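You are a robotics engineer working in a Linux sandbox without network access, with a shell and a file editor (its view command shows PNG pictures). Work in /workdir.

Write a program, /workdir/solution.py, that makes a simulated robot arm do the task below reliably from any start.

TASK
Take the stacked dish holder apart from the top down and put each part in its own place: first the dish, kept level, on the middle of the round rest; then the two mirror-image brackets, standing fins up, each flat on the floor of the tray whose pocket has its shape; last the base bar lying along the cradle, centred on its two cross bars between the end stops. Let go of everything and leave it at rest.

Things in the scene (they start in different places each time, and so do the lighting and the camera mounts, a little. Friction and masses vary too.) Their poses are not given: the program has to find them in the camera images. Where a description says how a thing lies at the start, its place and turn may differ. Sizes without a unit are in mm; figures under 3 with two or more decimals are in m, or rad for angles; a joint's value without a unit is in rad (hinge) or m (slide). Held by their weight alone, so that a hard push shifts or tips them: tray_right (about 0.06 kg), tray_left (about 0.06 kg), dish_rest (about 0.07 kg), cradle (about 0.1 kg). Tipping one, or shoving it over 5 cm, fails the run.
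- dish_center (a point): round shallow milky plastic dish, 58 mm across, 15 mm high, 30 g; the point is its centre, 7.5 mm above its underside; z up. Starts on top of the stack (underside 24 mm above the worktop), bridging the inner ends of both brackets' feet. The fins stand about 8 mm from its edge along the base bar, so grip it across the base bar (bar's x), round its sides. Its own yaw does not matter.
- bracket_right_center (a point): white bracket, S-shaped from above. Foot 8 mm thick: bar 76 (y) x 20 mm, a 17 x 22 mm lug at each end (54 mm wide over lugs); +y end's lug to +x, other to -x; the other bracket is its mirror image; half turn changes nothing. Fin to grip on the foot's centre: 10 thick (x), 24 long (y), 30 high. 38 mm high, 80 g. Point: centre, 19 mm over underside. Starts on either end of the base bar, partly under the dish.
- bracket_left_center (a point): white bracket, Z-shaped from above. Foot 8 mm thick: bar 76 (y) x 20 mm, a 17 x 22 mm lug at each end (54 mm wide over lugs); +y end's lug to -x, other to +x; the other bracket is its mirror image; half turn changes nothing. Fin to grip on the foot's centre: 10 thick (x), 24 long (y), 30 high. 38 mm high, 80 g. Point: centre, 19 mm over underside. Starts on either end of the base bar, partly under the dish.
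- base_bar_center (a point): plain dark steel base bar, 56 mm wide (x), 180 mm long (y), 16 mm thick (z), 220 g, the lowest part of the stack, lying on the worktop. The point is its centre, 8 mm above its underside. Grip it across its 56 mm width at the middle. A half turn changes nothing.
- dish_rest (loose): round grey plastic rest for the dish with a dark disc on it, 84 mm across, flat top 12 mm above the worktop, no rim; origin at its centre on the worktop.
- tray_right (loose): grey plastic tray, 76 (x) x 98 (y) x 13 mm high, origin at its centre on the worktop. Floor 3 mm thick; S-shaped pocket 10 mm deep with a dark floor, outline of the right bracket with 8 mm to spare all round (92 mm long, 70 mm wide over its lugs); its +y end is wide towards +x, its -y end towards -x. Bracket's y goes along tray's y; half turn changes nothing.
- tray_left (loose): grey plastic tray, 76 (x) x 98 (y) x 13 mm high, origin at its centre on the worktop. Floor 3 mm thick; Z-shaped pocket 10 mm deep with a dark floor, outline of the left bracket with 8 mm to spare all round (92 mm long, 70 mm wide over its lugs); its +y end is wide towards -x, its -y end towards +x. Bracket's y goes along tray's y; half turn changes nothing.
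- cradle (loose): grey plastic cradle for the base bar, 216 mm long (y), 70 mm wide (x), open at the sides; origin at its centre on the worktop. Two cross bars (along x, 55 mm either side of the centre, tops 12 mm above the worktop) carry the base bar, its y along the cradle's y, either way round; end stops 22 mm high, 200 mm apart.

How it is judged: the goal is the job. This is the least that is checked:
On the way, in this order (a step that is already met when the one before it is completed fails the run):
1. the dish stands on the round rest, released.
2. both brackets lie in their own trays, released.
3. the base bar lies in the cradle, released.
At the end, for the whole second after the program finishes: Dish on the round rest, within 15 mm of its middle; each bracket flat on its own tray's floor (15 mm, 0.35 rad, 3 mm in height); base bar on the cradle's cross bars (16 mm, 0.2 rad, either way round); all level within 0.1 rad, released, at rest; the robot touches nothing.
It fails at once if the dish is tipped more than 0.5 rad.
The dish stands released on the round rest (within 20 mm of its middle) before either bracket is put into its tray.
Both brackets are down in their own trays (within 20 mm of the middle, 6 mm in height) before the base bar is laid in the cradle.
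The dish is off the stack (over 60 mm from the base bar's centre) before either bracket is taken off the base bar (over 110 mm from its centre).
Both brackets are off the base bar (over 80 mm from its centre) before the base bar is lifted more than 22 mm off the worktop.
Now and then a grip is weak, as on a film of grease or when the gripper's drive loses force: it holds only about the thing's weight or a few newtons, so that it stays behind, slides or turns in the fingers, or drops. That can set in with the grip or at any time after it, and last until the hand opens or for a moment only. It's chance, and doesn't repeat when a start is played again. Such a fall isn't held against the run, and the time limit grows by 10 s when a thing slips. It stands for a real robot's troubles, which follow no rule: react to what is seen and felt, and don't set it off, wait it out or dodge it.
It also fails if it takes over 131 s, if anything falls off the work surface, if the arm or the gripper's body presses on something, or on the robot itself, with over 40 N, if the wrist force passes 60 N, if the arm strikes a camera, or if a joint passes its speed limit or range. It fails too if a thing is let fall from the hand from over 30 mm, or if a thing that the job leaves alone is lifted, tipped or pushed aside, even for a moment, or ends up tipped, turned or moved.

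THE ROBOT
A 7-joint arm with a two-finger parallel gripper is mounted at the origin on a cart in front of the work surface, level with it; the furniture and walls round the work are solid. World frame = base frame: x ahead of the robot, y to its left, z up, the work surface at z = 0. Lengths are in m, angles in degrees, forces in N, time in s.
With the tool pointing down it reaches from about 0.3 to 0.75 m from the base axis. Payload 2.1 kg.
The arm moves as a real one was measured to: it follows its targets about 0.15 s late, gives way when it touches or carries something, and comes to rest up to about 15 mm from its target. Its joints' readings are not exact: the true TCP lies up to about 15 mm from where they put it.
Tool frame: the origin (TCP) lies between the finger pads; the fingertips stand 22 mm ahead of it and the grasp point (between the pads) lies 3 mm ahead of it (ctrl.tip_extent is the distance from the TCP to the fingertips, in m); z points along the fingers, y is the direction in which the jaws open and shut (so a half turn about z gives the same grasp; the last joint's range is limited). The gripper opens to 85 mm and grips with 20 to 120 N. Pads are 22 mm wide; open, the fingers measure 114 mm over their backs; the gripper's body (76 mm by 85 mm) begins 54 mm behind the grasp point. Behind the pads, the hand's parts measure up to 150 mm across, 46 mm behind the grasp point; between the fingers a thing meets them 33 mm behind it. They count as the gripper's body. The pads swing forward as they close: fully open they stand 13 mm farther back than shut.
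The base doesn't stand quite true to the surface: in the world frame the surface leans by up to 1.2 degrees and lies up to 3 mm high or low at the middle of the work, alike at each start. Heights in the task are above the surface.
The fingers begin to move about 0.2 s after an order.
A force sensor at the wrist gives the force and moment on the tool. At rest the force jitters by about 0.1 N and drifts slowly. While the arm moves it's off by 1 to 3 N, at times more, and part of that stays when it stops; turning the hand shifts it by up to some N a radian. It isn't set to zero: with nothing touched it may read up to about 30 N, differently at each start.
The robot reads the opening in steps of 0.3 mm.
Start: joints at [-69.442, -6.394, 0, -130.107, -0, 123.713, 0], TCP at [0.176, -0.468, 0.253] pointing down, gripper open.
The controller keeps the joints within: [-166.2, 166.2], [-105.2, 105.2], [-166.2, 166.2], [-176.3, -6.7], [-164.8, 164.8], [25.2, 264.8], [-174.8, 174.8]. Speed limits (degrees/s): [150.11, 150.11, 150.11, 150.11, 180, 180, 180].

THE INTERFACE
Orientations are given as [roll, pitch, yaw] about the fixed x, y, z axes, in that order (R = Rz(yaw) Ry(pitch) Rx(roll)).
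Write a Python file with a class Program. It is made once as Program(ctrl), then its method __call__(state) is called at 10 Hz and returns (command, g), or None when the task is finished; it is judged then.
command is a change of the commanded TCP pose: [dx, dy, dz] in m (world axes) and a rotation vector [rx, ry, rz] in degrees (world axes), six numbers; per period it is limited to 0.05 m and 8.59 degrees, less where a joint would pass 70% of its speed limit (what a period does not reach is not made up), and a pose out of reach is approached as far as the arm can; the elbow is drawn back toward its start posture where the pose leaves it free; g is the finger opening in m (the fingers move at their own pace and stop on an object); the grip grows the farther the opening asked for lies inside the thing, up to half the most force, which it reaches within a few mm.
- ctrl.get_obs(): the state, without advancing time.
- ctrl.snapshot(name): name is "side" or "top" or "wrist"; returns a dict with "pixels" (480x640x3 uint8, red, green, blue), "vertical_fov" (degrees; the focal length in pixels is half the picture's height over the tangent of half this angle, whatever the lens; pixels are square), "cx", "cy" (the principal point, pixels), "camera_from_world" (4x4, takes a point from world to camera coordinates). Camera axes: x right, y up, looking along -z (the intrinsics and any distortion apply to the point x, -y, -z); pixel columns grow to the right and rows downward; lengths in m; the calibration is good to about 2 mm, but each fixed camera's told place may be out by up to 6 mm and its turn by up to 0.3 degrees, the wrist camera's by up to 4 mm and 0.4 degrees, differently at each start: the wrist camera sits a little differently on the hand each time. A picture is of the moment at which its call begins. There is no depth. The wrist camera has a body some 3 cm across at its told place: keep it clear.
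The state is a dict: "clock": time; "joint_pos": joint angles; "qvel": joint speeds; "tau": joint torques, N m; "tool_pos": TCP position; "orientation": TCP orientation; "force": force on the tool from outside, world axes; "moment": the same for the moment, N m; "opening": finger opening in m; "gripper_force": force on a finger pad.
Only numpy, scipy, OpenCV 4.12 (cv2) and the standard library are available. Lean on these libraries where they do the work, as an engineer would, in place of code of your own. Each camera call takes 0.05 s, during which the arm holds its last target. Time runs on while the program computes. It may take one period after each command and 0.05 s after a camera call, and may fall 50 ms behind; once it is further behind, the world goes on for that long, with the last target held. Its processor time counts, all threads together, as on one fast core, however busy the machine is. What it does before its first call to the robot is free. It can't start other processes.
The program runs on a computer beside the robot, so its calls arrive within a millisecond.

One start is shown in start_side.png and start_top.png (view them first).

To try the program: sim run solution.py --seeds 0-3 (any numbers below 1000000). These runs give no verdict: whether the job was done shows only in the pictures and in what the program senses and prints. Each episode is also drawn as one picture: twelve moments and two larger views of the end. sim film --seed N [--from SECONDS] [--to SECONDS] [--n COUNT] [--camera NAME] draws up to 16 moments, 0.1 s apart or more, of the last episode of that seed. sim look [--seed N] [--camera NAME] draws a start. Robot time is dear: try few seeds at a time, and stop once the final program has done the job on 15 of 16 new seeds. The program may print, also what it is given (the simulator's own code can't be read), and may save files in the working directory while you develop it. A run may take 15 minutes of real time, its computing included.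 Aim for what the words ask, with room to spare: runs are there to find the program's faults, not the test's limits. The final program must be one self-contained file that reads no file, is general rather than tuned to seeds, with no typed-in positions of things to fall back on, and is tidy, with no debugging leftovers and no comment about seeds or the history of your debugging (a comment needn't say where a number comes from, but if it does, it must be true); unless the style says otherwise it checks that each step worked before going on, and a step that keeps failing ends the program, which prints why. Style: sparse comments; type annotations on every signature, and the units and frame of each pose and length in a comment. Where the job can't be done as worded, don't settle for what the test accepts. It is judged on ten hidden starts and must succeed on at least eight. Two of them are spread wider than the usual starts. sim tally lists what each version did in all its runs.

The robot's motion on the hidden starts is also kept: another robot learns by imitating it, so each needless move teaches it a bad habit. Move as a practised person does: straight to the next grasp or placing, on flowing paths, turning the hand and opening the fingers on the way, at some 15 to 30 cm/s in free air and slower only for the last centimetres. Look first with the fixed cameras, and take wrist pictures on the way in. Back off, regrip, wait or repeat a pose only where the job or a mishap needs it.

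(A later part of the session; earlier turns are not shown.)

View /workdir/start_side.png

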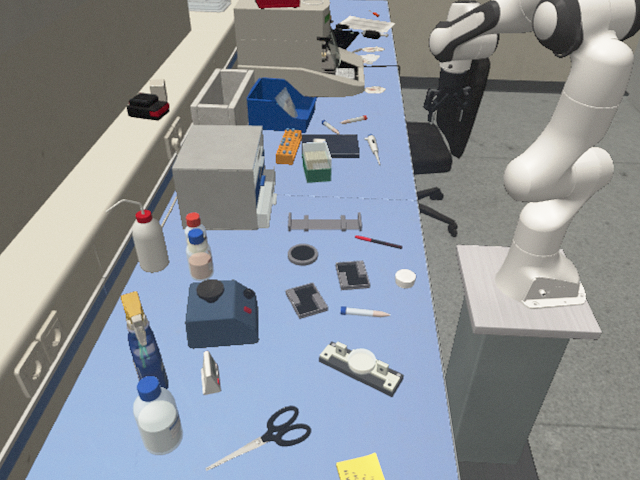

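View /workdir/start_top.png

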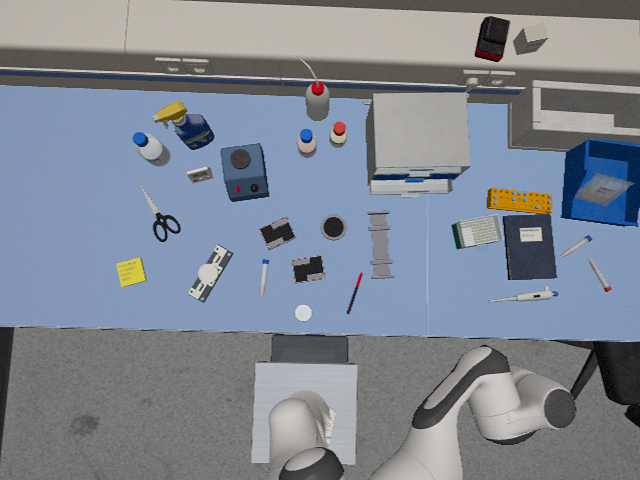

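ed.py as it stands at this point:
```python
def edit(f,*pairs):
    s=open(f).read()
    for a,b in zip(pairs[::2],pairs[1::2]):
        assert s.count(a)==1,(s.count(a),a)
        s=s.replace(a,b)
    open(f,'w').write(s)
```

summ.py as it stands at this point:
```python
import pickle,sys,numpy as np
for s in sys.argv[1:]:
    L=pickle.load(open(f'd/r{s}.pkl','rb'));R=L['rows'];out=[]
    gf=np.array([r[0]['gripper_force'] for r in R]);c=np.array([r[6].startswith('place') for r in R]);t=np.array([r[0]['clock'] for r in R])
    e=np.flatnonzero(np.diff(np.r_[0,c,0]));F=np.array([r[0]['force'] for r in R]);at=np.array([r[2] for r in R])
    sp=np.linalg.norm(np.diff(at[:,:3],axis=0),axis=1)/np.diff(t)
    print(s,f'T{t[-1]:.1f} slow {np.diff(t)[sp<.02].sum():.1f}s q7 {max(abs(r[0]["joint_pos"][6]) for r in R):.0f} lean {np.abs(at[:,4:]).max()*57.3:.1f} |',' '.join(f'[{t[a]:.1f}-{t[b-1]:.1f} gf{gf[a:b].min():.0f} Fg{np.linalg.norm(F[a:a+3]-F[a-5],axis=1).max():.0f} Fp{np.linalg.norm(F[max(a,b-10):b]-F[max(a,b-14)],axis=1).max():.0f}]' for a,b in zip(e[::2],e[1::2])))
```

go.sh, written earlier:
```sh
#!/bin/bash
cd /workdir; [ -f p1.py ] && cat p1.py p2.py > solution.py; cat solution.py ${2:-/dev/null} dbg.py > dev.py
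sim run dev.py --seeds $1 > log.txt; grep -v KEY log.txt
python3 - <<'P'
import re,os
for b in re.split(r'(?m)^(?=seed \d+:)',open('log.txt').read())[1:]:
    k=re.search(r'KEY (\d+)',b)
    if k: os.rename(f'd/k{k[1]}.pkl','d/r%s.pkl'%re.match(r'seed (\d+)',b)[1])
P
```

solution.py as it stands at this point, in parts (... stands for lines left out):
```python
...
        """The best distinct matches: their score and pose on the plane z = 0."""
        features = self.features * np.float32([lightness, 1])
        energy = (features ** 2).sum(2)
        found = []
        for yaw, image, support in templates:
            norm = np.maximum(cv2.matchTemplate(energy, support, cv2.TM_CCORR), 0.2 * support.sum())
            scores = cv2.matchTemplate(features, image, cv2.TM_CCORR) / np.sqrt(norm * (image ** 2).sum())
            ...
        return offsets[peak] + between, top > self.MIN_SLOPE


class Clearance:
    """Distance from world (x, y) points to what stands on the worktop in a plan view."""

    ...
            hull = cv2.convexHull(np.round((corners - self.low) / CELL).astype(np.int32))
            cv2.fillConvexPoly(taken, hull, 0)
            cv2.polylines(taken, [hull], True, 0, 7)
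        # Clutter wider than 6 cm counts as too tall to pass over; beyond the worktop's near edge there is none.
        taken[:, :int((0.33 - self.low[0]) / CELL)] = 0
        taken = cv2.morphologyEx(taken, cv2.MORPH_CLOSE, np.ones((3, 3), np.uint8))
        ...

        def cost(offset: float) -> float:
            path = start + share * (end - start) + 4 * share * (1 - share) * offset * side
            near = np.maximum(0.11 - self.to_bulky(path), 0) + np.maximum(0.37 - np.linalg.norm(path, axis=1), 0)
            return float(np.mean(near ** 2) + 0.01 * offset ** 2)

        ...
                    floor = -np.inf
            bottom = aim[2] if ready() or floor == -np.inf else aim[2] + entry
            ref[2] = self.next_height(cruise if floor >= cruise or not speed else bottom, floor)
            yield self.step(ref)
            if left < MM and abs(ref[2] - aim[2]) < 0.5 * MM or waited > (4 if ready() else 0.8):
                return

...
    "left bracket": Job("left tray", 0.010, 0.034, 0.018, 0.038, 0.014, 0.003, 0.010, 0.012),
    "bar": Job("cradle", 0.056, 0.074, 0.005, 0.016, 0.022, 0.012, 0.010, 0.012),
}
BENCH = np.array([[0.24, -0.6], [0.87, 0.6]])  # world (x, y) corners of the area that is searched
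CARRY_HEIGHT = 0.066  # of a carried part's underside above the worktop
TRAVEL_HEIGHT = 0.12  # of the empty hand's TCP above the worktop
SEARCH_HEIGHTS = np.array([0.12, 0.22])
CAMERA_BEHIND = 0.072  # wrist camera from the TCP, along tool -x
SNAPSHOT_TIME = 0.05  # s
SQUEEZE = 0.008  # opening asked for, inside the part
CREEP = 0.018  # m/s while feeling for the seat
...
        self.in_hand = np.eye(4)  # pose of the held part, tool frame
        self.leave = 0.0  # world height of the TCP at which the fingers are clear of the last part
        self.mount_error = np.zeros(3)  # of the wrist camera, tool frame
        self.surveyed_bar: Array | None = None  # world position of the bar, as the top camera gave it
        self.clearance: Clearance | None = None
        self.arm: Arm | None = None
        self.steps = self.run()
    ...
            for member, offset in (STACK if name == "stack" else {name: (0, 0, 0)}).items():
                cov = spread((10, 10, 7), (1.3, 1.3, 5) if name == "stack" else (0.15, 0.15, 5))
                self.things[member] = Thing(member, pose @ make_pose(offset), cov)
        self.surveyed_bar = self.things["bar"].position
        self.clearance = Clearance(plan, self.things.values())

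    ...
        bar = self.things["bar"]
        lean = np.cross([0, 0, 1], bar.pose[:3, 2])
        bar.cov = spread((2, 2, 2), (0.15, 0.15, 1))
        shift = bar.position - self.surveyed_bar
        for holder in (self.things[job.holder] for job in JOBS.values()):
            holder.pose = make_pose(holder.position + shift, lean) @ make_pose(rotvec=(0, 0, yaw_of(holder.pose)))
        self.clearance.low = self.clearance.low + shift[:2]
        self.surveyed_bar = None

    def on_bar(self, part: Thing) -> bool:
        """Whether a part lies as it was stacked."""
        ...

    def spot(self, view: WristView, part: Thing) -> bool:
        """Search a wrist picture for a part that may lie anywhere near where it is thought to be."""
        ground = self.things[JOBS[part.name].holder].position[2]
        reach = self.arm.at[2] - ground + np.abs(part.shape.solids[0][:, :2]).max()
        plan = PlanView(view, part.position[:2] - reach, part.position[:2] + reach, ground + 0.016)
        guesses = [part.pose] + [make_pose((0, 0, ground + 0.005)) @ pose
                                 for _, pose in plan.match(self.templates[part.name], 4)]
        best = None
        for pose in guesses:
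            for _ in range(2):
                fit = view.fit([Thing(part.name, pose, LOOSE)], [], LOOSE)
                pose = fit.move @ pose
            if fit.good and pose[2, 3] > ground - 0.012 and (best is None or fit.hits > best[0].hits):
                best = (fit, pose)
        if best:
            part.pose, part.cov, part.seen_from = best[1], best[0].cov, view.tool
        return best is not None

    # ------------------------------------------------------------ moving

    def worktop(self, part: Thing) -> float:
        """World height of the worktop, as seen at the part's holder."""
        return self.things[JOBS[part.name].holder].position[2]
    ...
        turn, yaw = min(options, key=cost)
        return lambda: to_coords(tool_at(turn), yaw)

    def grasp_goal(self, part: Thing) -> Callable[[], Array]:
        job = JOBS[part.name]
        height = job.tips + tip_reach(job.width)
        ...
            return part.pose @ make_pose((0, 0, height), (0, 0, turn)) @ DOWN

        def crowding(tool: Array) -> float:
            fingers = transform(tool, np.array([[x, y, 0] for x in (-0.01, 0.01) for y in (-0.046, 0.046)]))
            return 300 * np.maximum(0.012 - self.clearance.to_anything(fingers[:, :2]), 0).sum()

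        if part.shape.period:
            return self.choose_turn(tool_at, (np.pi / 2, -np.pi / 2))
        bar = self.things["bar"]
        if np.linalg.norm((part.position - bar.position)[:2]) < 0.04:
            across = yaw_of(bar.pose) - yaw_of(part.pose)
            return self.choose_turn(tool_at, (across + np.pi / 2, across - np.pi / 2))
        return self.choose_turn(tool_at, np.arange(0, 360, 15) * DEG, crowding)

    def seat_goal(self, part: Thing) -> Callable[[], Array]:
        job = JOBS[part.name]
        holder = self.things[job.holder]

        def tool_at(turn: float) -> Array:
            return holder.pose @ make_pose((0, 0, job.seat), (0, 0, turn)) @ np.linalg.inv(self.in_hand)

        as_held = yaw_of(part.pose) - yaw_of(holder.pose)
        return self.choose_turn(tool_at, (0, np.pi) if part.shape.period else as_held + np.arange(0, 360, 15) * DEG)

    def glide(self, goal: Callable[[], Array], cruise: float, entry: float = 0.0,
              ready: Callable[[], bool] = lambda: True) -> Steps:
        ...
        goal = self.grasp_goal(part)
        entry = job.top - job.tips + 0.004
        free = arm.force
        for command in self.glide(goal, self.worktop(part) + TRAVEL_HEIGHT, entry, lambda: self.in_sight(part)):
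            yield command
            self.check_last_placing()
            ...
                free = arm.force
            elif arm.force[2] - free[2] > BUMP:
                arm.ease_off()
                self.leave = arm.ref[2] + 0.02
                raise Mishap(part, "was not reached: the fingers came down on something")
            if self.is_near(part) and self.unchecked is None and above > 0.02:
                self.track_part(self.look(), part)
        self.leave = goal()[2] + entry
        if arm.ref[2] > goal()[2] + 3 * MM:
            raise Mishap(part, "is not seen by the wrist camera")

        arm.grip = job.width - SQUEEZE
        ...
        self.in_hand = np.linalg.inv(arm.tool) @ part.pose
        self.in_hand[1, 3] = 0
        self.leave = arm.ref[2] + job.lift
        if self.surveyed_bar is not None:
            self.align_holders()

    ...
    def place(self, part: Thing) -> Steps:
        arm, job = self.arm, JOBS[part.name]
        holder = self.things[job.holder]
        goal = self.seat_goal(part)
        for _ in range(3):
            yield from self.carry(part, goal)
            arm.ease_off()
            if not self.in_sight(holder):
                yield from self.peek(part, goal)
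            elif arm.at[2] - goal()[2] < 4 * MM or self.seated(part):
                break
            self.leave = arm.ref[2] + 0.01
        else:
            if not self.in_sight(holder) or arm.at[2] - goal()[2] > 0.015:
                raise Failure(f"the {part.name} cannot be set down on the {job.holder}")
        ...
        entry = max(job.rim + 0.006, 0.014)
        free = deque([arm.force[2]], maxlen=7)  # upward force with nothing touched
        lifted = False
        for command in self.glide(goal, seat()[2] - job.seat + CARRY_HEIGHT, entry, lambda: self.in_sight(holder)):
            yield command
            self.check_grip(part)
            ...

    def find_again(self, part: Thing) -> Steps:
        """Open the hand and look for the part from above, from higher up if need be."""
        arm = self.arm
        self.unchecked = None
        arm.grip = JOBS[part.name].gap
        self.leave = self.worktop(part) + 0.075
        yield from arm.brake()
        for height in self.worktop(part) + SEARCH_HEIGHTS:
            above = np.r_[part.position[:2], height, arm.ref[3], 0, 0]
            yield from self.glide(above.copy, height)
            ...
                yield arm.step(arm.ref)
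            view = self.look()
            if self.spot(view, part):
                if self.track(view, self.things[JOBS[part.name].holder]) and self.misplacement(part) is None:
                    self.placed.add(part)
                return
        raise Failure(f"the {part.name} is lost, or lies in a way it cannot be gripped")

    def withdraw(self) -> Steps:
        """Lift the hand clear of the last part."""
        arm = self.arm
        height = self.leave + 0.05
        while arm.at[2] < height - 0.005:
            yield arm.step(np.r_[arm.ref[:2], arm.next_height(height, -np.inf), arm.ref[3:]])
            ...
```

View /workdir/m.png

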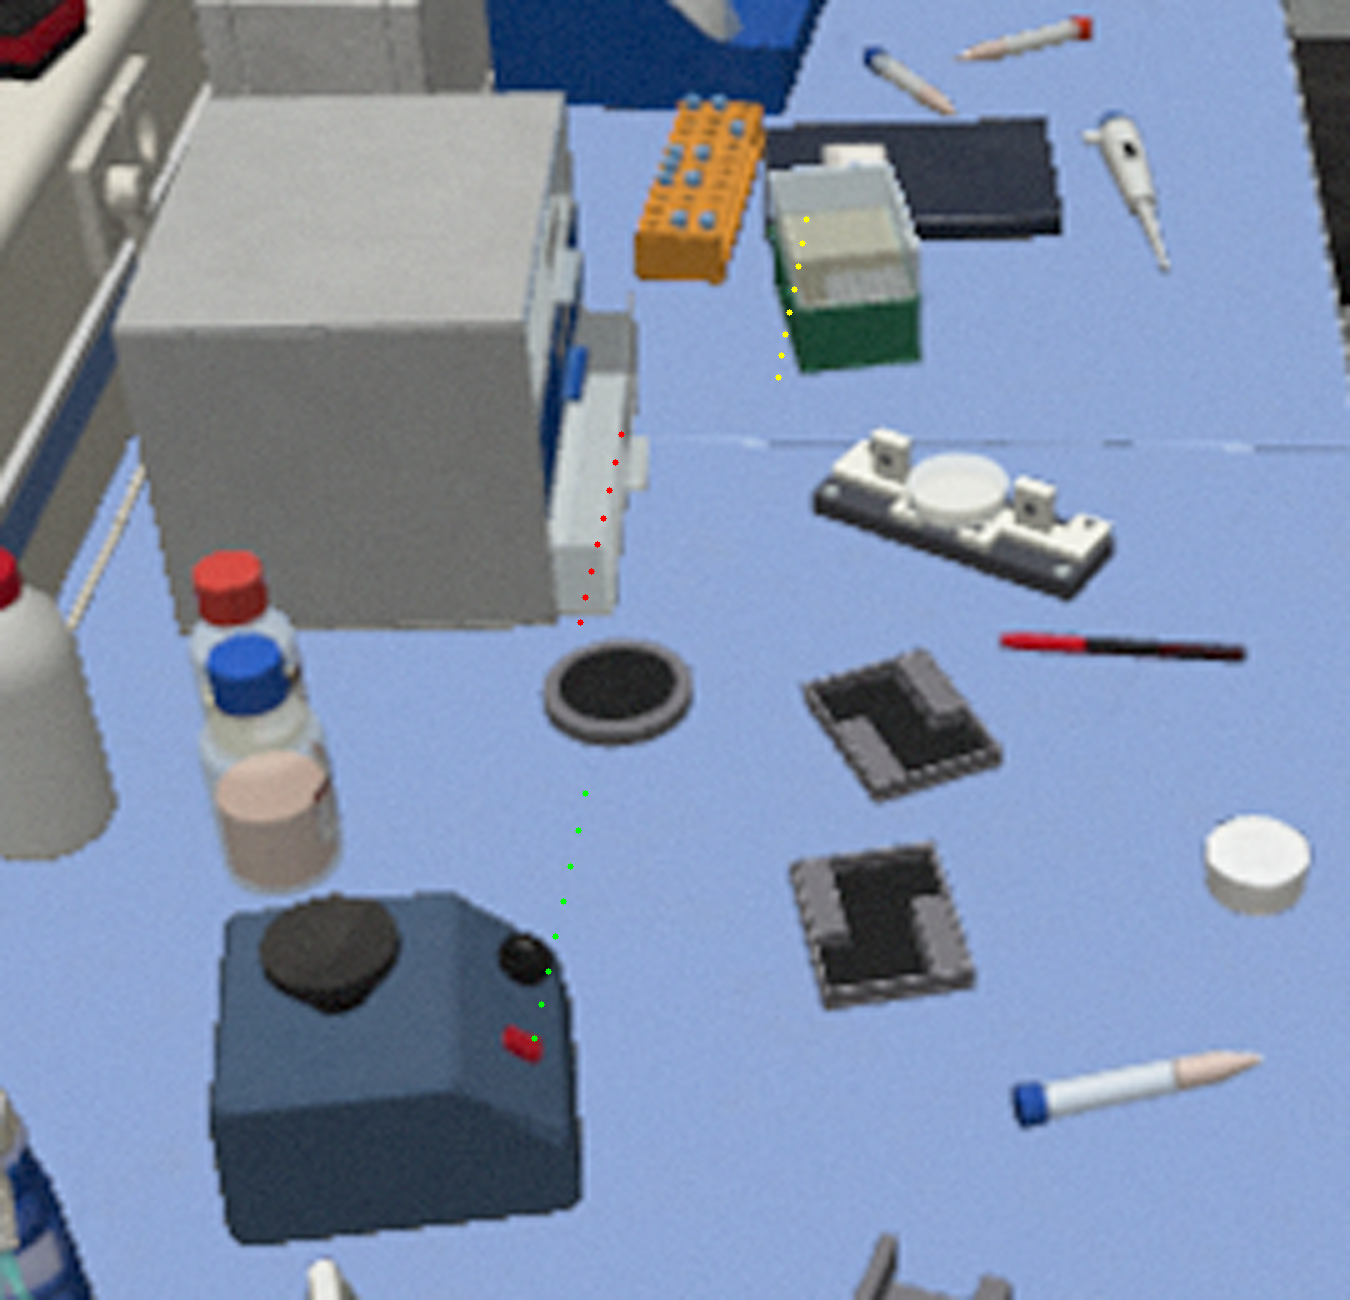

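```bash
cd /workdir; python3 - <<'E'
from ed import edit
s=open('p2.py').read()
a=s.index('        # Clutter wider than');b=s.index('    def bow(')
s=s[:a]+'''        taken[:, :int((BENCH_FRONT - self.low[0]) / CELL)] = 0
        taken = cv2.morphologyEx(taken, cv2.MORPH_CLOSE, np.ones((3, 3), np.uint8))
        # Width stands in for height: bulky things may reach a carried part, large ones the wrist.
        self.bulky, self.large = (self.distance_to_wide(taken, width) for width in (0.06, 0.15))

    @staticmethod
    def distance_to_wide(taken: Array, width: float) -> Array:
        cores = cv2.distanceTransform(taken, cv2.DIST_L2, 5) * CELL > width / 2
        around = cv2.distanceTransform((~cores).astype(np.uint8), cv2.DIST_L2, 5) * CELL < 0.8 * width
        return cv2.distanceTransform(1 - (taken & around), cv2.DIST_L2, 5) * CELL

    def lack(self, distances: Array, points: Array, room: float) -> Array:
        """By how much each point falls short of having `room` round it."""
        return np.maximum(room - sample(distances, (points[None, :, :2] - self.low) / CELL, 1)[0], 0)

'''+s[b:]
a=s.index('    def worktop(');b=s.index('    def grasp_goal')
s=s[:a]+'''    def worktop(self, point: Array) -> float:
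        """World height of the worktop near a world point."""
        marks = [self.stack_site] + [self.things[job.holder].position for job in JOBS.values()]
        return min(marks, key=lambda mark: np.linalg.norm((mark - point)[:2]))[2]

    def choose_turn(self, tool_at: Callable[[float], Array], turns: Iterable[float],
                    extra: Callable[[Array], float] = lambda tool: 0.0) -> Callable[[], Array]:
        """Of equivalent tool poses, take the one with least turning that suits the last joint and the clutter."""
        clearance = self.clearance
        options = []
        for turn in turns:
            tool = tool_at(turn)
            lack = max(clearance.lack(clearance.bulky, transform(tool, LINKAGE), 0.02).max(),
                       clearance.lack(clearance.large, transform(tool, WRIST), 0.025).max())
            for yaw in to_coords(tool, self.arm.ref[3])[3] + np.array([0, 2, -2]) * np.pi:
                last_joint = abs(np.arctan2(tool[1, 3], tool[0, 3]) - yaw)
                cost = abs(yaw - self.arm.ref[3]) + 0.3 * last_joint + 9 * (last_joint > 155 * DEG)
                options.append((cost + 80 * lack + extra(tool), turn, yaw))
        _, turn, yaw = min(options)
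        return lambda: to_coords(tool_at(turn), yaw)

'''+s[b:]
open('p2.py','w').write(s)
edit('p2.py',
'''near = np.maximum(0.11 - self.to_bulky(path), 0) + np''','''near = self.lack(self.bulky, path, 0.095) + np''',
'''            fingers = transform(tool, np.array([[x, y, 0] for x in (-0.01, 0.01) for y in (-0.046, 0.046)]))
            return 300 * np.maximum(0.012 - self.clearance.to_anything(fingers[:, :2]), 0).sum()''',
'''            return 300 * self.clearance.lack(self.clearance.anything, transform(tool, OPEN_FINGERS), 0.012).sum()''',
'''CAMERA_BEHIND = 0.072  # wrist camera from the TCP, along tool -x
''','''# Outermost points (m, tool frame, seen from above) of the open fingers, of their linkage, and of
# the wrist camera and the lug on the last link.
OPEN_FINGERS = prism(rectangle(-10, 10, -46, 46), 0, 0)[:4]
LINKAGE = prism(rectangle(-18, 18, -68, 68), 0, 0)[:4]
WRIST = np.array([[-85, 8, 0], [85, 25, 0], [68, 68, 0], [25, 85, 0]]) * MM
''',
'''BENCH = np.array([[0.24, -0.6], [0.87, 0.6]])  # world (x, y) corners of the area that is searched
''','',
'''class Clearance:''','''BENCH = np.array([[0.2, -0.65], [0.9, 0.65]])  # world (x, y) corners of the area that is searched
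BENCH_FRONT = 0.3  # world x short of which the plan view shows floor and robot


class Clearance:''',
'''        self.surveyed_bar: Array | None = None  # world position of the bar, as the top camera gave it
''','''        self.stack_site = np.zeros(3)  # world position of the bar at the start
        self.aligned = False
''',
'self.surveyed_bar = self.things','self.stack_site = self.things',
'bar.position - self.surveyed_bar','bar.position - self.stack_site',
'        self.surveyed_bar = None\n','        self.stack_site, self.aligned = bar.position, True\n',
'if self.surveyed_bar is not None:','if not self.aligned:',
'ground = self.things[JOBS[part.name].holder].position[2]','ground = self.worktop(part.position)',
'''        best = None
        for pose in guesses:''','''        found = []
        for pose in guesses:''',
'''            if fit.good and pose[2, 3] > ground - 0.012 and (best is None or fit.hits > best[0].hits):
                best = (fit, pose)
        if best:
            part.pose, part.cov, part.seen_from = best[1], best[0].cov, view.tool
        return best is not None
''','''            sunk = max(ground - pose[2, 3], 0)  # a smaller look-alike fits only below the worktop
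            if fit.good and sunk < 0.012:
                found.append((fit.hits - 2 * sunk / MM, pose, fit.cov))
        if found:
            _, part.pose, part.cov = max(found, key=lambda match: match[0])
            part.cov, part.seen_from = part.cov + spread((1, 1, 1), (3, 3, 1)), view.tool
        return bool(found)
''',
'self.worktop(part) + TRAVEL_HEIGHT','self.worktop(part.position) + TRAVEL_HEIGHT',
'self.leave = self.worktop(part) + 0.075','self.leave = self.worktop(part.position) + 0.075',
'in self.worktop(part) + SEARCH','in self.worktop(part.position) + SEARCH',
'''                if self.track(view, self.things[JOBS[part.name].holder]) and self.misplacement(part) is None:
''','''                if self.is_near(holder) and self.track(view, holder) and self.misplacement(part) is None:
''',
'''        arm = self.arm
        self.unchecked = None
''','''        arm, holder = self.arm, self.things[JOBS[part.name].holder]
        self.unchecked = None
''',
'''        for command in self.glide(goal, seat()[2] - job.seat + CARRY_HEIGHT, entry, lambda: self.in_sight(holder)):''',
'''        cruise = max(self.worktop(part.position), holder.position[2]) + CARRY_HEIGHT + self.in_hand[2, 3]
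        for command in self.glide(goal, cruise, entry, lambda: self.in_sight(holder)):''',
'''                self.leave = arm.ref[2] + 0.02
                raise Mishap(part, "was not reached: the fingers came down on something")
''','''                if above > 4 * MM:
                    raise Mishap(part, "was not reached: the fingers came down on something")
                break
''','if arm.ref[2] > goal()[2] + 3 * MM:\n            raise Mishap','if not self.in_sight(part) or arm.ref[2] > goal()[2] + 4 * MM:\n            raise Mishap',
'is not seen by the wrist camera','was not reached',
'''            yield self.step(ref)
            if left''','''            yield self.step(ref, touching=not speed)
            if left''',
'''    def seat_goal(self, part: Thing) -> Callable[[], Array]:
''','''    def seat_goal(self, part: Thing, blocked: bool = False) -> Callable[[], Array]:
        """The tool coordinates that seat the held part; a round one is turned if its way was `blocked`."""
''',
'''        as_held = yaw_of(part.pose) - yaw_of(holder.pose)
        return self.choose_turn(tool_at, (0, np.pi) if part.shape.period else as_held + np.arange(0, 360, 15) * DEG)
''','''        if part.shape.period:
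            return self.choose_turn(tool_at, (0, np.pi))
        turns = np.arange(45, 316, 15) if blocked else np.arange(0, 360, 15)
        return self.choose_turn(tool_at, yaw_of(part.pose) - yaw_of(holder.pose) + turns * DEG)
''',
'''        goal = self.seat_goal(part)
        for _ in range(3):
''','''        for attempt in range(3):
            goal = self.seat_goal(part, blocked=attempt > 0)
''',
'''            self.leave = arm.ref[2] + 0.01
        else:''','''            self.leave = arm.ref[2] + job.rim + 0.01
        else:''')
E
cat p1.py p2.py > solution.py; rm -f d/r1[0-7].pkl; sed -n '/^class Clearance/,$p' solution.py
```

```bash
cd /workdir; ./go.sh 13; python3 summ.py 13; sed -i 's/SALT=0/SALT=1/' inj.py; ./go.sh 17-20 inj.py
```

```text
class Clearance:
    """Distance from world (x, y) points to what stands on the worktop in a plan view."""

    def __init__(self, plan: PlanView, things: Iterable[Thing]) -> None:
        self.low = plan.low
        taken = ((plan.features[..., 1] > 0) | (np.abs(plan.features[..., 0]) > 0.4)).astype(np.uint8)
        self.anything = cv2.distanceTransform(1 - taken, cv2.DIST_L2, 5) * CELL
        for thing in things:
            corners = transform(thing.pose, np.vstack(thing.shape.solids))[:, :2]
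            hull = cv2.convexHull(np.round((corners - self.low) / CELL).astype(np.int32))
            cv2.fillConvexPoly(taken, hull, 0)
            cv2.polylines(taken, [hull], True, 0, 7)
        taken[:, :int((BENCH_FRONT - self.low[0]) / CELL)] = 0
        taken = cv2.morphologyEx(taken, cv2.MORPH_CLOSE, np.ones((3, 3), np.uint8))
        # Width stands in for height: bulky things may reach a carried part, large ones the wrist.
        self.bulky, self.large = (self.distance_to_wide(taken, width) for width in (0.06, 0.15))

    @staticmethod
    def distance_to_wide(taken: Array, width: float) -> Array:
        cores = cv2.distanceTransform(taken, cv2.DIST_L2, 5) * CELL > width / 2
        around = cv2.distanceTransform((~cores).astype(np.uint8), cv2.DIST_L2, 5) * CELL < 0.8 * width
        return cv2.distanceTransform(1 - (taken & around), cv2.DIST_L2, 5) * CELL

    def lack(self, distances: Array, points: Array, room: float) -> Array:
        """By how much each point falls short of having `room` round it."""
        return np.maximum(room - sample(distances, (points[None, :, :2] - self.low) / CELL, 1)[0], 0)

    def bow(self, start: Array, end: Array) -> Array:
        """The least sideways offset (world x, y) of a path's middle that clears bulky things and the base."""
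        side = (end - start)[::-1] * [1, -1] / max(np.linalg.norm(end - start), 0.15)
        share = np.linspace(0, 1, 25)[:, None]

        def cost(offset: float) -> float:
            path = start + share * (end - start) + 4 * share * (1 - share) * offset * side
            near = self.lack(self.bulky, path, 0.095) + np.maximum(0.37 - np.linalg.norm(path, axis=1), 0)
            return float(np.mean(near ** 2) + 0.01 * offset ** 2)

        return min(np.linspace(-0.12, 0.12, 25), key=cost) * side


# ---------------------------------------------------------------- motion

DOWN = make_pose(rotvec=(np.pi, 0, 0))


def to_coords(tool: Array, near_yaw: float) -> Array:
    """World x, y, z, yaw, and lean about x and y, of a tool pose that points roughly down."""
    axis = np.cross([0, 0, -1], tool[:3, 2])
    lean = axis / np.sinc(tilt_of(tool) / np.pi)
    yaw = yaw_of(make_pose(rotvec=-lean) @ tool)
    return np.r_[tool[:3, 3], near_yaw + wrap(yaw - near_yaw), lean[:2]]


def from_coords(coords: Array) -> Array:
    return make_pose(coords[:3], (*coords[4:], 0)) @ make_pose(rotvec=(0, 0, coords[3])) @ DOWN


class Servo:
    """The arm's spring-like response to its target, with values fitted to recorded moves."""

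    LINKS = np.array([[0, 0.333, 0], [0, 0, -90], [0, 0.316, 90], [0.0825, 0, 90], [-0.0825, 0.384, -90],
                      [0, 0, 90], [0.088, 0, 90]])  # modified Denavit-Hartenberg a (m), d (m), alpha (degrees)
    FLANGE, TCP = 0.107, 0.2584  # along the last joint's axis
    MASSES = np.array([0, 0, 3.1, 2.2, 1.4, 1.1, 1.1, 1.3])  # kg, lumped at the joints and the flange
    SPRING, SPRING_AT_FLANGE = np.array([44, 18.6, 48, 17.6, 32, 17.4, 7.4]), np.repeat([531, 9.7], 3)
    DAMPER, DAMPER_AT_FLANGE = np.array([4.2, 4.4, 5.3, 3.8, 2.8, 1.1, 0.7]), np.repeat([24.3, 1.3], 3)
    FRICTION = np.array([0.57, 0.91, 0.3, 0.64, 0.64, 0.64, 0.3])  # N m
    SAG = np.array([0, 1.6, 0, -0.63, -0.14, 0, -0.07])  # N m

    def __init__(self, joints: Array) -> None:
        frame, frames = np.eye(4), []
        for (a, d, alpha), angle in zip(self.LINKS, joints):
            frame = frame @ make_pose((a, 0, 0), (alpha * DEG, 0, 0)) @ make_pose((0, 0, d), (0, 0, angle))
            frames.append(frame)
        axes, origins = np.array(frames)[:, :3, 2], np.array(frames)[:, :3, 3]

        def jacobian(point: Array) -> Array:
            return np.c_[np.cross(axes, point - origins), axes].T

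        flange_point = origins[6] + self.FLANGE * axes[6]
        flange = jacobian(flange_point)
        self.jacobian = jacobian(origins[6] + self.TCP * axes[6])[[0, 1, 2, 5, 3, 4]]  # rows as in to_coords
        self.inverse = np.linalg.pinv(self.jacobian)
        self.spring = np.diag(self.SPRING) + flange.T * self.SPRING_AT_FLANGE @ flange
        self.damper = np.diag(self.DAMPER) + flange.T * self.DAMPER_AT_FLANGE @ flange
        self.inertia = 0.04 * np.eye(7)
        for i, (mass, point) in enumerate(zip(self.MASSES, [*origins, flange_point])):
            lever = jacobian(point)[:3] * (np.arange(7) <= i)
            self.inertia += mass * lever.T @ lever

    def lead(self, rate: Array, accel: Array, error: Array, joint_speeds: Array) -> Array:
        """How far the target must lead the tool (all in tool coordinates) for it to move like this."""
        elbow_drift = joint_speeds - self.inverse @ self.jacobian @ joint_speeds
        speeds = self.inverse @ rate + elbow_drift
        sliding = np.tanh((speeds + 4 * self.inverse @ error) / 0.025)
        torque = self.damper @ speeds + self.inertia @ self.inverse @ accel + 0.9 * self.FRICTION * sliding - self.SAG
        return self.jacobian @ np.linalg.solve(self.spring, torque)


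class Arm:
    """Leads a reference along smooth paths, and commands the arm so that the TCP follows it."""

    LAG = 0.275  # s from the reference to the TCP
    SPEED, ACCEL = 0.28, 0.55  # level travel, m/s and m/s^2
    CLIMB, CLIMB_ACCEL = 0.17, 0.6
    SINK = 0.1  # m/s while the level travel ends
    TURN_RATE, LAST_JOINT_RATE = 60 * DEG, 80 * DEG  # per s
    MAX_SHIFT, MAX_TURN = 0.049, 8.5 * DEG  # per command, just inside the controller's limits
    MAX_JOINT_STEP = np.repeat([10, 12], [4, 3]) * DEG
    AIM_STEP = np.r_[[12 * MM] * 3, [5 * DEG] * 3]
    ERROR_LIMIT = np.r_[[6 * MM] * 3, [2 * DEG] * 3]
    TRIM_LIMIT = np.r_[[15 * MM] * 3, [4 * DEG] * 3]

    def __init__(self, state: dict[str, Any]) -> None:
        self.ref = np.r_[state["tool_pos"], state["orientation"][2] * DEG, 0, 0]  # tool coordinates
        self.rate = np.zeros(6)
        self.trim = np.zeros(6)
        self.target = self.ref.copy()  # as commanded so far
        self.history = [np.r_[state["clock"] - 0.1, self.ref]]
        self.grip = state["opening"]
        self.sense(state)

    def sense(self, state: dict[str, Any]) -> None:
        self.clock = state["clock"]
        self.opening = state["opening"]
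        self.pinch = state["gripper_force"]
        self.force = np.array(state["force"])
        self.servo = Servo(np.radians(state["joint_pos"]))
        self.joint_speeds = np.radians(state["qvel"])
        self.tool = make_pose(state["tool_pos"])
        self.tool[:3, :3] = Rotation.from_euler("xyz", state["orientation"], degrees=True).as_matrix()
        self.at = to_coords(self.tool, self.ref[3])
        self.error = self.ref_at(self.clock - self.LAG) - self.at

    @property
    def dt(self) -> float:
        return float(np.clip(self.clock - self.history[-1][0], 0.1, 0.15))

    def ref_at(self, time: float) -> Array:
        times, *tracks = np.transpose(self.history)
        return np.array([np.interp(time, times, track) for track in tracks])

    def step(self, ref: Array, touching: bool = False) -> Command:
        """Move the reference to `ref`. Errors are not fought while the hand may be touching something."""
        dt = self.dt
        self.rate, self.ref = (ref - self.ref) / dt, ref
        self.history = self.history[-7:] + [np.r_[self.clock, ref]]
        middle, before = self.ref_at(self.clock - 0.1), self.ref_at(self.clock - 0.2)
        rate, accel = (ref - before) / 0.2, (ref - 2 * middle + before) / 0.1 ** 2
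        middle += rate * (dt - 0.1) / 2  # a target stands longer while pictures are taken
        error = np.zeros(6) if touching else np.clip(self.error, -self.ERROR_LIMIT, self.ERROR_LIMIT)
        self.trim = np.clip(self.trim + 0.12 * error, -self.TRIM_LIMIT, self.TRIM_LIMIT)
        lead = self.servo.lead(rate, accel, error, self.joint_speeds)
        change = middle + lead + self.trim + 0.2 * error - self.target
        change /= max(1, np.linalg.norm(change[:3]) / self.MAX_SHIFT, np.linalg.norm(change[3:]) / self.MAX_TURN,
                      np.max(np.abs(self.servo.inverse @ change) / self.MAX_JOINT_STEP))
        turn = from_coords(self.target + change)[:3, :3] @ from_coords(self.target)[:3, :3].T
        self.target = self.target + change
        return np.r_[change[:3], Rotation.from_matrix(turn).as_rotvec(degrees=True)], self.grip

    def hold(self) -> Command:
        return self.step(self.ref, touching=True)

    def ease_off(self) -> None:
        """After a touch, stop pressing on."""
        self.ref = np.r_[self.ref[:2], max(self.ref[2], self.at[2] - MM), self.ref[3:]]

    def brake(self) -> Steps:
        rate = self.rate
        if np.linalg.norm(rate[:3]) > 0.05:
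            for share in (0.6, 0.25):
                yield self.step(self.ref + share * rate * [1, 1, rate[2] > 0, 1, 1, 1] * self.dt)

    def next_height(self, want: float, floor: float) -> float:
        gap = want - self.ref[2]
        ease = self.CLIMB_ACCEL * (0.7 if gap > 0 else 0.35)
        speed = np.sqrt((ease * self.dt / 2) ** 2 + 2 * ease * abs(gap)) - ease * self.dt / 2
        rate = np.sign(gap) * min(speed, self.CLIMB, abs(gap) / self.dt)
        rate = np.clip(rate, min(self.rate[2], 0) - self.CLIMB_ACCEL * self.dt,
                       max(self.rate[2], 0) + self.CLIMB_ACCEL * self.dt)
        return max(self.ref[2] + rate * self.dt, min(floor, self.ref[2]))

    def glide(self, goal: Callable[[], Array], bow: Array, leave: float, cruise: float, entry: float,
              ready: Callable[[], bool]) -> Steps:
        """Rise, cross and come down to `goal` (tool coordinates, read afresh at each step) in one sweep.

        Level travel starts at world height `leave` and goes on at `cruise`, bowed by `bow` (world x, y).
        The last `entry` of the descent is made only when the hand is lined up and `ready`.
        """
        start, aim = self.ref.copy(), goal()
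        swing = np.arctan2(aim[1], aim[0]) - np.arctan2(start[1], start[0])
        length = max(np.linalg.norm((aim - start)[:2]), MM,  # turning counts as the travel that takes as long
                     np.linalg.norm((aim - start)[3:]) / self.TURN_RATE * self.SPEED,
                     abs(aim[3] - start[3] - swing) / self.LAST_JOINT_RATE * self.SPEED)
        done = speed = waited = 0.0
        while True:
            aim = aim + np.clip(0.6 * (goal() - aim), -self.AIM_STEP, self.AIM_STEP)
            if speed or self.ref[2] >= min(leave, cruise - 3 * MM):
                half = self.ACCEL * self.dt / 2
                stopping = np.sqrt(half ** 2 + 2 * self.ACCEL * (length - done)) - half
                speed = max(min(speed + 2 * half, self.SPEED, stopping), 0.01)
                done = min(done + speed * self.dt, length)
            share, left = done / length, length - done
            ref = start + share * (aim - start)
            ref[:2] += 4 * share * (1 - share) * bow
            braking = min(left, self.SPEED ** 2 / 2 / self.ACCEL)
            time_left = np.sqrt(2 * braking / self.ACCEL) + (left - braking) / self.SPEED
            floor = aim[2] + entry + self.SINK * time_left
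            if left < MM:
                waited += self.dt
                off = np.linalg.norm((self.error + goal() - ref) * [1, 1, 0, 0.05, 0.05, 0.05])
                if ready() and off < (4 + waited) * MM or self.ref[2] < aim[2] + entry - 4 * MM:
                    floor = -np.inf
            bottom = aim[2] if ready() or floor == -np.inf else aim[2] + entry
            ref[2] = self.next_height(cruise if floor >= cruise or not speed else bottom, floor)
            yield self.step(ref, touching=not speed)
            if left < MM and abs(ref[2] - aim[2]) < 0.5 * MM or waited > (4 if ready() else 0.8):
                return


# ---------------------------------------------------------------- task

class Job(NamedTuple):
    """How a part is handled. Heights are above its underside, `seat` above the holder's."""
    holder: str
    width: float  # between the pads
    gap: float  # opening on the way in and out
    tips: float  # height of the fingertips in the grip
    top: float  # height of the part
    lift: float  # rise before it may move sideways
    seat: float  # height of what it is put on
    rim: float  # height of what it must clear to get there, above the seat
    slack: float  # how far from the holder's middle it may end


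JOBS = {
    "dish": Job("rest", 0.058, 0.076, 0.004, 0.015, 0.028, 0.012, 0.002, 0.011),
    "right bracket": Job("right tray", 0.010, 0.034, 0.018, 0.038, 0.014, 0.003, 0.010, 0.012),
    "left bracket": Job("left tray", 0.010, 0.034, 0.018, 0.038, 0.014, 0.003, 0.010, 0.012),
    "bar": Job("cradle", 0.056, 0.074, 0.005, 0.016, 0.022, 0.012, 0.010, 0.012),
}
CARRY_HEIGHT = 0.066  # of a carried part's underside above the worktop
TRAVEL_HEIGHT = 0.12  # of the empty hand's TCP above the worktop
SEARCH_HEIGHTS = np.array([0.12, 0.22])
# Outermost points (m, tool frame, seen from above) of the open fingers, of their linkage, and of
# the wrist camera and the lug on the last link.
OPEN_FINGERS = prism(rectangle(-10, 10, -46, 46), 0, 0)[:4]
LINKAGE = prism(rectangle(-18, 18, -68, 68), 0, 0)[:4]
WRIST = np.array([[-85, 8, 0], [85, 25, 0], [68, 68, 0], [25, 85, 0]]) * MM
SNAPSHOT_TIME = 0.05  # s
SQUEEZE = 0.008  # opening asked for, inside the part
CREEP = 0.018  # m/s while feeling for the seat
TOUCH, BUMP = 2.5, 10.0  # N
MAX_TRIES = 6
SHIFTED = spread((10, 10, 3), (0.02, 0.02, 4))
LOOSE = spread((6, 6, 10), (12, 12, 10))


class Program:
    def __init__(self, ctrl: Any) -> None:
        cv2.setNumThreads(1)
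        self.ctrl = ctrl
        self.templates = {name: make_templates(shape.paint, shape.period) for name, shape in SHAPES.items()}
        self.templates["stack"] = make_templates(STACK_PAINT, 2 * np.pi)
        self.things: dict[str, Thing] = {}
        self.placed: set[Thing] = set()
        self.unchecked: Thing | None = None  # the part last let go of, until it is seen in its place
        self.in_hand = np.eye(4)  # pose of the held part, tool frame
        self.leave = 0.0  # world height of the TCP at which the fingers are clear of the last part
        self.mount_error = np.zeros(3)  # of the wrist camera, tool frame
        self.stack_site = np.zeros(3)  # world position of the bar at the start
        self.aligned = False
        self.clearance: Clearance | None = None
        self.arm: Arm | None = None
        self.steps = self.run()

    def __call__(self, state: dict[str, Any]) -> Command | None:
< truncated lines 278-372 >
...part)
            return
        if bar.seen_from is None:
            fit = view.fit(stack, self.others(*stack), SHIFTED + spread((0, 0, 8), (0, 0, 0)))
            if fit.quality < 0.45 or fit.hits < 80:
                return
            for member in stack:
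                member.pose = fit.move @ member.pose
        if self.track(view, bar, stack):
            for member in stack[1:]:
                self.track(view, member, cov=spread((2.5, 2.5, 0.3), (0.1, 0.1, 2)))
        else:
            self.track(view, part, stack)

    def align_holders(self) -> None:
        """Give the holders the offset and lean that the wrist camera found at the stack, and settle the lean."""
        bar = self.things["bar"]
        lean = np.cross([0, 0, 1], bar.pose[:3, 2])
        bar.cov = spread((2, 2, 2), (0.15, 0.15, 1))
        shift = bar.position - self.stack_site
        for holder in (self.things[job.holder] for job in JOBS.values()):
            holder.pose = make_pose(holder.position + shift, lean) @ make_pose(rotvec=(0, 0, yaw_of(holder.pose)))
        self.clearance.low = self.clearance.low + shift[:2]
        self.stack_site, self.aligned = bar.position, True

    def on_bar(self, part: Thing) -> bool:
        """Whether a part lies as it was stacked."""
        seat = self.things["bar"].pose @ make_pose(STACK[part.name])
        lean = tilt_of(np.linalg.inv(seat) @ part.pose)
        return np.linalg.norm(part.position - seat[:3, 3]) < 0.008 and lean < 3 * DEG

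    def track_held(self, view: WristView, part: Thing) -> None:
        """Update the part's pose in the hand, where it may have slid or turned about the pads."""
        axes = np.kron(np.eye(2), view.tool[:3, :3])
        pivot = make_pose((0, 0, tip_reach(self.arm.opening) - 0.008))
        part.pose = view.tool @ self.in_hand
        others = self.others(part)
        fit = view.fit([part], others, axes @ spread((1.5, 1.5, 0.5), (0.05, 0.05, 1)) @ axes.T, held=True)
        best = (fit.quality + 0.1, fit.move @ part.pose) if fit.good else (0.75, part.pose)
        if 0 < fit.quality < 0.75:
            for pitch in np.array([0, 12, -12, 26, -26]) * DEG:
                turned = view.tool @ pivot @ make_pose(rotvec=(0, pitch, 0)) @ np.linalg.inv(pivot) @ self.in_hand
                fit = view.fit([Thing(part.name, turned, LOOSE)], others,
                               axes @ spread((4, 1, 6), (1, 8, 1)) @ axes.T, held=True)
                if fit.good and fit.quality > best[0]:
                    best = (fit.quality, fit.move @ turned)
        part.pose = best[1]
        self.in_hand = np.linalg.inv(view.tool) @ part.pose

    def misplacement(self, part: Thing) -> str | None:
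        """What is wrong with the way a part lies in its holder, if anything."""
        job = JOBS[part.name]
        lie = np.linalg.inv(self.things[job.holder].pose) @ part.pose
        if np.linalg.norm(lie[:2, 3]) > job.slack:
            return f"is off the middle of the {job.holder}"
        if part.shape.period and abs(wrap(yaw_of(lie), np.pi)) > 9 * DEG:
            return f"lies askew in the {job.holder}"
        if lie[2, 3] - job.seat > 5 * MM or tilt_of(lie) > 5.5 * DEG:
            return f"does not lie flat on the {job.holder}"
        return None

    def check_last_placing(self) -> None:
        """On the way up, look at the part that was just let go of."""
        part = self.unchecked
        if part is None or self.arm.at[2] < self.leave + 0.01:
            return
        self.unchecked = None
        view = self.look()
        self.track(view, self.things[JOBS[part.name].holder])
        seen = self.track(view, part, cov=spread((3, 3, 3), (3, 3, 2)))
        fault = self.misplacement(part) if seen else "is not seen where it was put"
        if fault:
            raise Mishap(part, fault)

    def spot(self, view: WristView, part: Thing) -> bool:
        """Search a wrist picture for a part that may lie anywhere near where it is thought to be."""
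        ground = self.worktop(part.position)
        reach = self.arm.at[2] - ground + np.abs(part.shape.solids[0][:, :2]).max()
        plan = PlanView(view, part.position[:2] - reach, part.position[:2] + reach, ground + 0.016)
        guesses = [part.pose] + [make_pose((0, 0, ground + 0.005)) @ pose
                                 for _, pose in plan.match(self.templates[part.name], 4)]
        found = []
        for pose in guesses:
            for _ in range(2):
                fit = view.fit([Thing(part.name, pose, LOOSE)], [], LOOSE)
                pose = fit.move @ pose
            sunk = max(ground - pose[2, 3], 0)  # a smaller look-alike fits only below the worktop
            if fit.good and sunk < 0.012:
                found.append((fit.hits - 2 * sunk / MM, pose, fit.cov))
        if found:
            _, part.pose, part.cov = max(found, key=lambda match: match[0])
            part.cov, part.seen_from = part.cov + spread((1, 1, 1), (3, 3, 1)), view.tool
        return bool(found)

    # ------------------------------------------------------------ moving

    def worktop(self, point: Array) -> float:
        """World height of the worktop near a world point."""
        marks = [self.stack_site] + [self.things[job.holder].position for job in JOBS.values()]
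        return min(marks, key=lambda mark: np.linalg.norm((mark - point)[:2]))[2]

    def choose_turn(self, tool_at: Callable[[float], Array], turns: Iterable[float],
                    extra: Callable[[Array], float] = lambda tool: 0.0) -> Callable[[], Array]:
        """Of equivalent tool poses, take the one with least turning that suits the last joint and the clutter."""
        clearance = self.clearance
        options = []
        for turn in turns:
            tool = tool_at(turn)
            lack = max(clearance.lack(clearance.bulky, transform(tool, LINKAGE), 0.02).max(),
                       clearance.lack(clearance.large, transform(tool, WRIST), 0.025).max())
            for yaw in to_coords(tool, self.arm.ref[3])[3] + np.array([0, 2, -2]) * np.pi:
                last_joint = abs(np.arctan2(tool[1, 3], tool[0, 3]) - yaw)
                cost = abs(yaw - self.arm.ref[3]) + 0.3 * last_joint + 9 * (last_joint > 155 * DEG)
                options.append((cost + 80 * lack + extra(tool), turn, yaw))
        _, turn, yaw = min(options)
        return lambda: to_coords(tool_at(turn), yaw)

    def grasp_goal(self, part: Thing) -> Callable[[], Array]:
        job = JOBS[part.name]
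        height = job.tips + tip_reach(job.width)

        def tool_at(turn: float) -> Array:
            return part.pose @ make_pose((0, 0, height), (0, 0, turn)) @ DOWN

        def crowding(tool: Array) -> float:
            return 300 * self.clearance.lack(self.clearance.anything, transform(tool, OPEN_FINGERS), 0.012).sum()

        if part.shape.period:
            return self.choose_turn(tool_at, (np.pi / 2, -np.pi / 2))
        bar = self.things["bar"]
        if np.linalg.norm((part.position - bar.position)[:2]) < 0.04:
            across = yaw_of(bar.pose) - yaw_of(part.pose)
            return self.choose_turn(tool_at, (across + np.pi / 2, across - np.pi / 2))
        return self.choose_turn(tool_at, np.arange(0, 360, 15) * DEG, crowding)

    def seat_goal(self, part: Thing, blocked: bool = False) -> Callable[[], Array]:
        """The tool coordinates that seat the held part; a round one is turned if its way was `blocked`."""
        job = JOBS[part.name]
        holder = self.things[job.holder]

        def tool_at(turn: float) -> Array:
            return holder.pose @ make_pose((0, 0, job.seat), (0, 0, turn)) @ np.linalg.inv(self.in_hand)

        if part.shape.period:
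            return self.choose_turn(tool_at, (0, np.pi))
        turns = np.arange(45, 316, 15) if blocked else np.arange(0, 360, 15)
        return self.choose_turn(tool_at, yaw_of(part.pose) - yaw_of(holder.pose) + turns * DEG)

    def glide(self, goal: Callable[[], Array], cruise: float, entry: float = 0.0,
              ready: Callable[[], bool] = lambda: True) -> Steps:
        bow = self.clearance.bow(self.arm.ref[:2], goal()[:2])
        return self.arm.glide(goal, bow, self.leave, max(cruise, self.arm.ref[2]), entry, ready)

    def pick(self, part: Thing) -> Steps:
        arm, job = self.arm, JOBS[part.name]
        goal = self.grasp_goal(part)
        entry = job.top - job.tips + 0.004
        free = arm.force
        for command in self.glide(goal, self.worktop(part.position) + TRAVEL_HEIGHT, entry, lambda: self.in_sight(part)):
            yield command
            self.check_last_placing()
            if arm.at[2] > self.leave + 0.005:
                arm.grip = job.gap
            above = arm.at[2] - goal()[2]
            if above > entry + 0.01:
                free = arm.force
            elif arm.force[2] - free[2] > BUMP:
                arm.ease_off()
                if above > 4 * MM:
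                    raise Mishap(part, "was not reached: the fingers came down on something")
                break
            if self.is_near(part) and self.unchecked is None and above > 0.02:
                self.track_part(self.look(), part)
        self.leave = goal()[2] + entry
        if not self.in_sight(part) or arm.ref[2] > goal()[2] + 4 * MM:
            raise Mishap(part, "was not reached")

        arm.grip = job.width - SQUEEZE
        for _ in range(15):
            before = arm.opening
            yield arm.step(arm.ref, touching=arm.opening < job.gap - 2 * MM)
            if arm.pinch > 15 or arm.opening < job.width + 4 * MM and before - arm.opening < 2 * MM:
                break
        if abs(arm.opening - job.width) > 4 * MM:
            raise Mishap(part, "is not between the fingers")
        self.in_hand = np.linalg.inv(arm.tool) @ part.pose
        self.in_hand[1, 3] = 0
        self.leave = arm.ref[2] + job.lift
        if not self.aligned:
            self.align_holders()

    def check_grip(self, part: Thing) -> None:
        if self.arm.opening < JOBS[part.name].width - SQUEEZE + 2 * MM:
            raise Mishap(part, "slipped out of the fingers")
        part.pose = self.arm.tool @ self.in_hand

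    def place(self, part: Thing) -> Steps:
        arm, job = self.arm, JOBS[part.name]
        holder = self.things[job.holder]
        for attempt in range(3):
            goal = self.seat_goal(part, blocked=attempt > 0)
            yield from self.carry(part, goal)
            arm.ease_off()
            if not self.in_sight(holder):
                yield from self.peek(part, goal)
            elif arm.at[2] - goal()[2] < 4 * MM or self.seated(part):
                break
            self.leave = arm.ref[2] + job.rim + 0.01
        else:
            if not self.in_sight(holder) or arm.at[2] - goal()[2] > 0.015:
                raise Failure(f"the {part.name} cannot be set down on the {job.holder}")

        arm.grip = job.width + 0.012
        for _ in range(15):
            yield arm.hold()
            if arm.opening > job.width + 3 * MM and arm.pinch < 5:
                break
        else:
            raise Failure(f"the fingers do not come free of the {part.name}")
        self.leave = arm.at[2] + job.top - job.tips
        self.placed.add(part)
        self.unchecked = part

    def seated(self, part: Thing) -> bool:
        """After an early touch: is the part in its place all the same?"""
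        self.watch_placing(part)
        return self.misplacement(part) is None

    def watch_placing(self, part: Thing) -> None:
        view = self.look()
        self.track_held(view, part)
        self.track(view, self.things[JOBS[part.name].holder])

    def peek(self, part: Thing, goal: Callable[[], Array]) -> Steps:
        """Step aside to see a holder that the held part hides."""
        aside = goal() + np.r_[0.06 * self.arm.tool[:2, 1], CARRY_HEIGHT, 0, 0, 0]
        self.leave = aside[2]
        for command in self.glide(aside.copy, aside[2]):
            yield command
            self.check_grip(part)
            self.watch_placing(part)

    def carry(self, part: Thing, seat: Callable[[], Array]) -> Steps:
        """Take the held part to its holder and lower it until it touches."""
        arm, job = self.arm, JOBS[part.name]
        holder = self.things[job.holder]

        def goal() -> Array:  # stops short by as much as the holder's height is in doubt
            doubt = np.sqrt(holder.cov[2, 2]) + 0.03 * self.moved_since(holder)
            return seat() + [0, 0, min(MM + doubt, 6 * MM), 0, 0, 0]

        entry = max(job.rim + 0.006, 0.014)
        free = deque([arm.force[2]], maxlen=7)  # upward force with nothing touched
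        lifted = False
        cruise = max(self.worktop(part.position), holder.position[2]) + CARRY_HEIGHT + self.in_hand[2, 3]
        for command in self.glide(goal, cruise, entry, lambda: self.in_sight(holder)):
            yield command
            self.check_grip(part)
            above = arm.at[2] - seat()[2]
            push = arm.force[2] - np.median(free)
            if lifted and above < 0.04 and push > (TOUCH if above < 5 * MM else 2 * TOUCH):
                return
            if above > 8 * MM:
                free.append(arm.force[2])
            if not lifted and arm.at[2] > self.leave - 0.005:
                lifted = True
                self.track_held(self.look(), part)
            elif lifted and self.is_near(holder) and (above > 0.018 or not self.in_sight(holder)):
                self.watch_placing(part)
        while self.in_sight(holder) and arm.force[2] - np.median(free) < TOUCH and arm.ref[2] > seat()[2] - 0.02:
            yield arm.step(arm.ref - [0, 0, CREEP * arm.dt, 0, 0, 0], touching=True)
            self.check_grip(part)

    def find_again(self, part: Thing) -> Steps:
        """Open the hand and look for the part from above, from higher up if need be."""
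        arm, holder = self.arm, self.things[JOBS[part.name].holder]
        self.unchecked = None
        arm.grip = JOBS[part.name].gap
        self.leave = self.worktop(part.position) + 0.075
        yield from arm.brake()
        for height in self.worktop(part.position) + SEARCH_HEIGHTS:
            above = np.r_[part.position[:2], height, arm.ref[3], 0, 0]
            yield from self.glide(above.copy, height)
            for _ in range(2):
                yield arm.step(arm.ref)
            view = self.look()
            if self.spot(view, part):
                if self.is_near(holder) and self.track(view, holder) and self.misplacement(part) is None:
                    self.placed.add(part)
                return
        raise Failure(f"the {part.name} is lost, or lies in a way it cannot be gripped")

    def withdraw(self) -> Steps:
        """Lift the hand clear of the last part."""
        arm = self.arm
        height = self.leave + 0.05
        while arm.at[2] < height - 0.005:
            yield arm.step(np.r_[arm.ref[:2], arm.next_height(height, -np.inf), arm.ref[3:]])
            self.check_last_placing()
```

```text
seed 13: ran (25.42 s, 0.78 s of it while the program computed)
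  peaks (forces smoothed over 0.04 s; joint_speed as a share of its limit): {'wrist_N': 11.2, 'joint_speed': 0.5}
  printed:
    6.4 lie dish: [ 1.6 -0.8  0.5] yaw 0.0 tilt 1.0 q 1.00/49
    12.0 lie right bracket: [ 0.7 -0.   0.6] yaw 0.2 tilt 2.6 q 0.93/68
    17.3 lie left bracket: [ 0.1 -0.2  0.8] yaw -0.7 tilt 2.4 q 0.93/64
    23.7 lie bar: [-0.1 -2.5  0.1] yaw -0.3 tilt 0.5 q 0.96/91
    All four parts are in their places.
seed 13 drawn, picture: /workdir/pics/film_49_13.png
1 run
13 T24.0 slow 5.9s q7 84 lean 1.0 | [3.2-5.8 gf63 Fg2 Fp6] [8.4-11.3 gf59 Fg2 Fp4] [14.2-16.6 gf59 Fg2 Fp10] [19.1-23.2 gf68 Fg3 Fp8]
seed 17: ran (36.03 s, 0.93 s of it while the program computed)
  peaks (forces smoothed over 0.04 s; joint_speed as a share of its limit): {'wrist_N': 11.94, 'joint_speed': 0.63}
  printed:
    INJECT {np.str_('dish'): 5, np.str_('right bracket'): 5}
    5.0 drop dish
    Trying again: the dish slipped out of the fingers.
    12.2 lie dish: [0.1 0.4 0.1] yaw 0.0 tilt 0.4 q 1.00/49
    17.2 lie left bracket: [-0.9  2.4 -0.2] yaw 0.5 tilt 2.1 q 0.86/63
    19.4 drop right bracket
    Trying again: the right bracket slipped out of the fingers.
    25.9 lie right bracket: [  2.3 -16.3  11.9] yaw 2.4 tilt 2.5 q 1.00/40
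    28.0 lie right bracket: [ 1.6 -4.8  1.2] yaw 0.4 tilt 1.8 q 0.97/70
    34.2 lie bar: [-0.  -2.3 -1.3] yaw -0.4 tilt 0.5 q 0.97/95
    All four parts are in their places.
seed 18: ran (36.24 s, 0.99 s of it while the program computed)
  peaks (forces smoothed over 0.04 s; joint_speed as a share of its limit): {'wrist_N': 11.06, 'joint_speed': 0.45}
  printed:
    INJECT {np.str_('left bracket'): 5, np.str_('bar'): 17}
    6.8 lie dish: [ 1.3 -1.2  0.8] yaw -0.0 tilt 0.9 q 1.00/49
    Trying again: the right bracket is not seen where it was put.
    14.2 lie right bracket: [-0.3  0.4  0.7] yaw 0.1 tilt 3.0 q 1.00/77
    17.0 drop left bracket
    Trying again: the left bracket slipped out of the fingers.
    24.0 lie left bracket: [ 0.5  0.3 -0.7] yaw -1.0 tilt 3.1 q 0.91/74
    28.0 drop bar
    Trying again: the bar slipped out of the fingers.
    34.5 lie bar: [ 0.2 -1.2  1. ] yaw 0.3 tilt 1.0 q 0.94/93
    All four parts are in their places.
seed 19: ran (15.09 s, 0.89 s of it while the program computed)
  peaks (forces smoothed over 0.04 s; joint_speed as a share of its limit): {'wrist_N': 10.39, 'joint_speed': 0.47}
  printed:
    INJECT {np.str_('bar'): 1, np.str_('left bracket'): 14}
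    6.8 lie dish: [2.2 0.6 1.3] yaw 0.0 tilt 1.3 q 1.00/49
    10.7 drop left bracket
    Trying again: the left bracket slipped out of the fingers.
    Stopped: the left bracket is lost, or lies in a way it cannot be gripped.
seed 20: ran (15.28 s, 0.83 s of it while the program computed)
  peaks (forces smoothed over 0.04 s; joint_speed as a share of its limit): {'wrist_N': 14.96, 'joint_speed': 0.56}
  printed:
    INJECT {np.str_('dish'): 2, np.str_('left bracket'): 0}
    3.7 drop dish
    Trying again: the dish slipped out of the fingers.
    9.3 lie dish: [ 0.6 -4.1 16.4] yaw -0.0 tilt 0.5 q 0.77/30
    11.0 lie dish: [ 0.2 -2.1 14.5] yaw -0.0 tilt 0.9 q 0.63/22
    Stopped: the dish cannot be set down on the rest.
seed 17 drawn, picture: /workdir/pics/film_53_17.png
seed 18 drawn, picture: /workdir/pics/film_53_18.png
seed 19 drawn, picture: /workdir/pics/film_53_19.png
seed 20 drawn, picture: /workdir/pics/film_53_20.png
4 run
```

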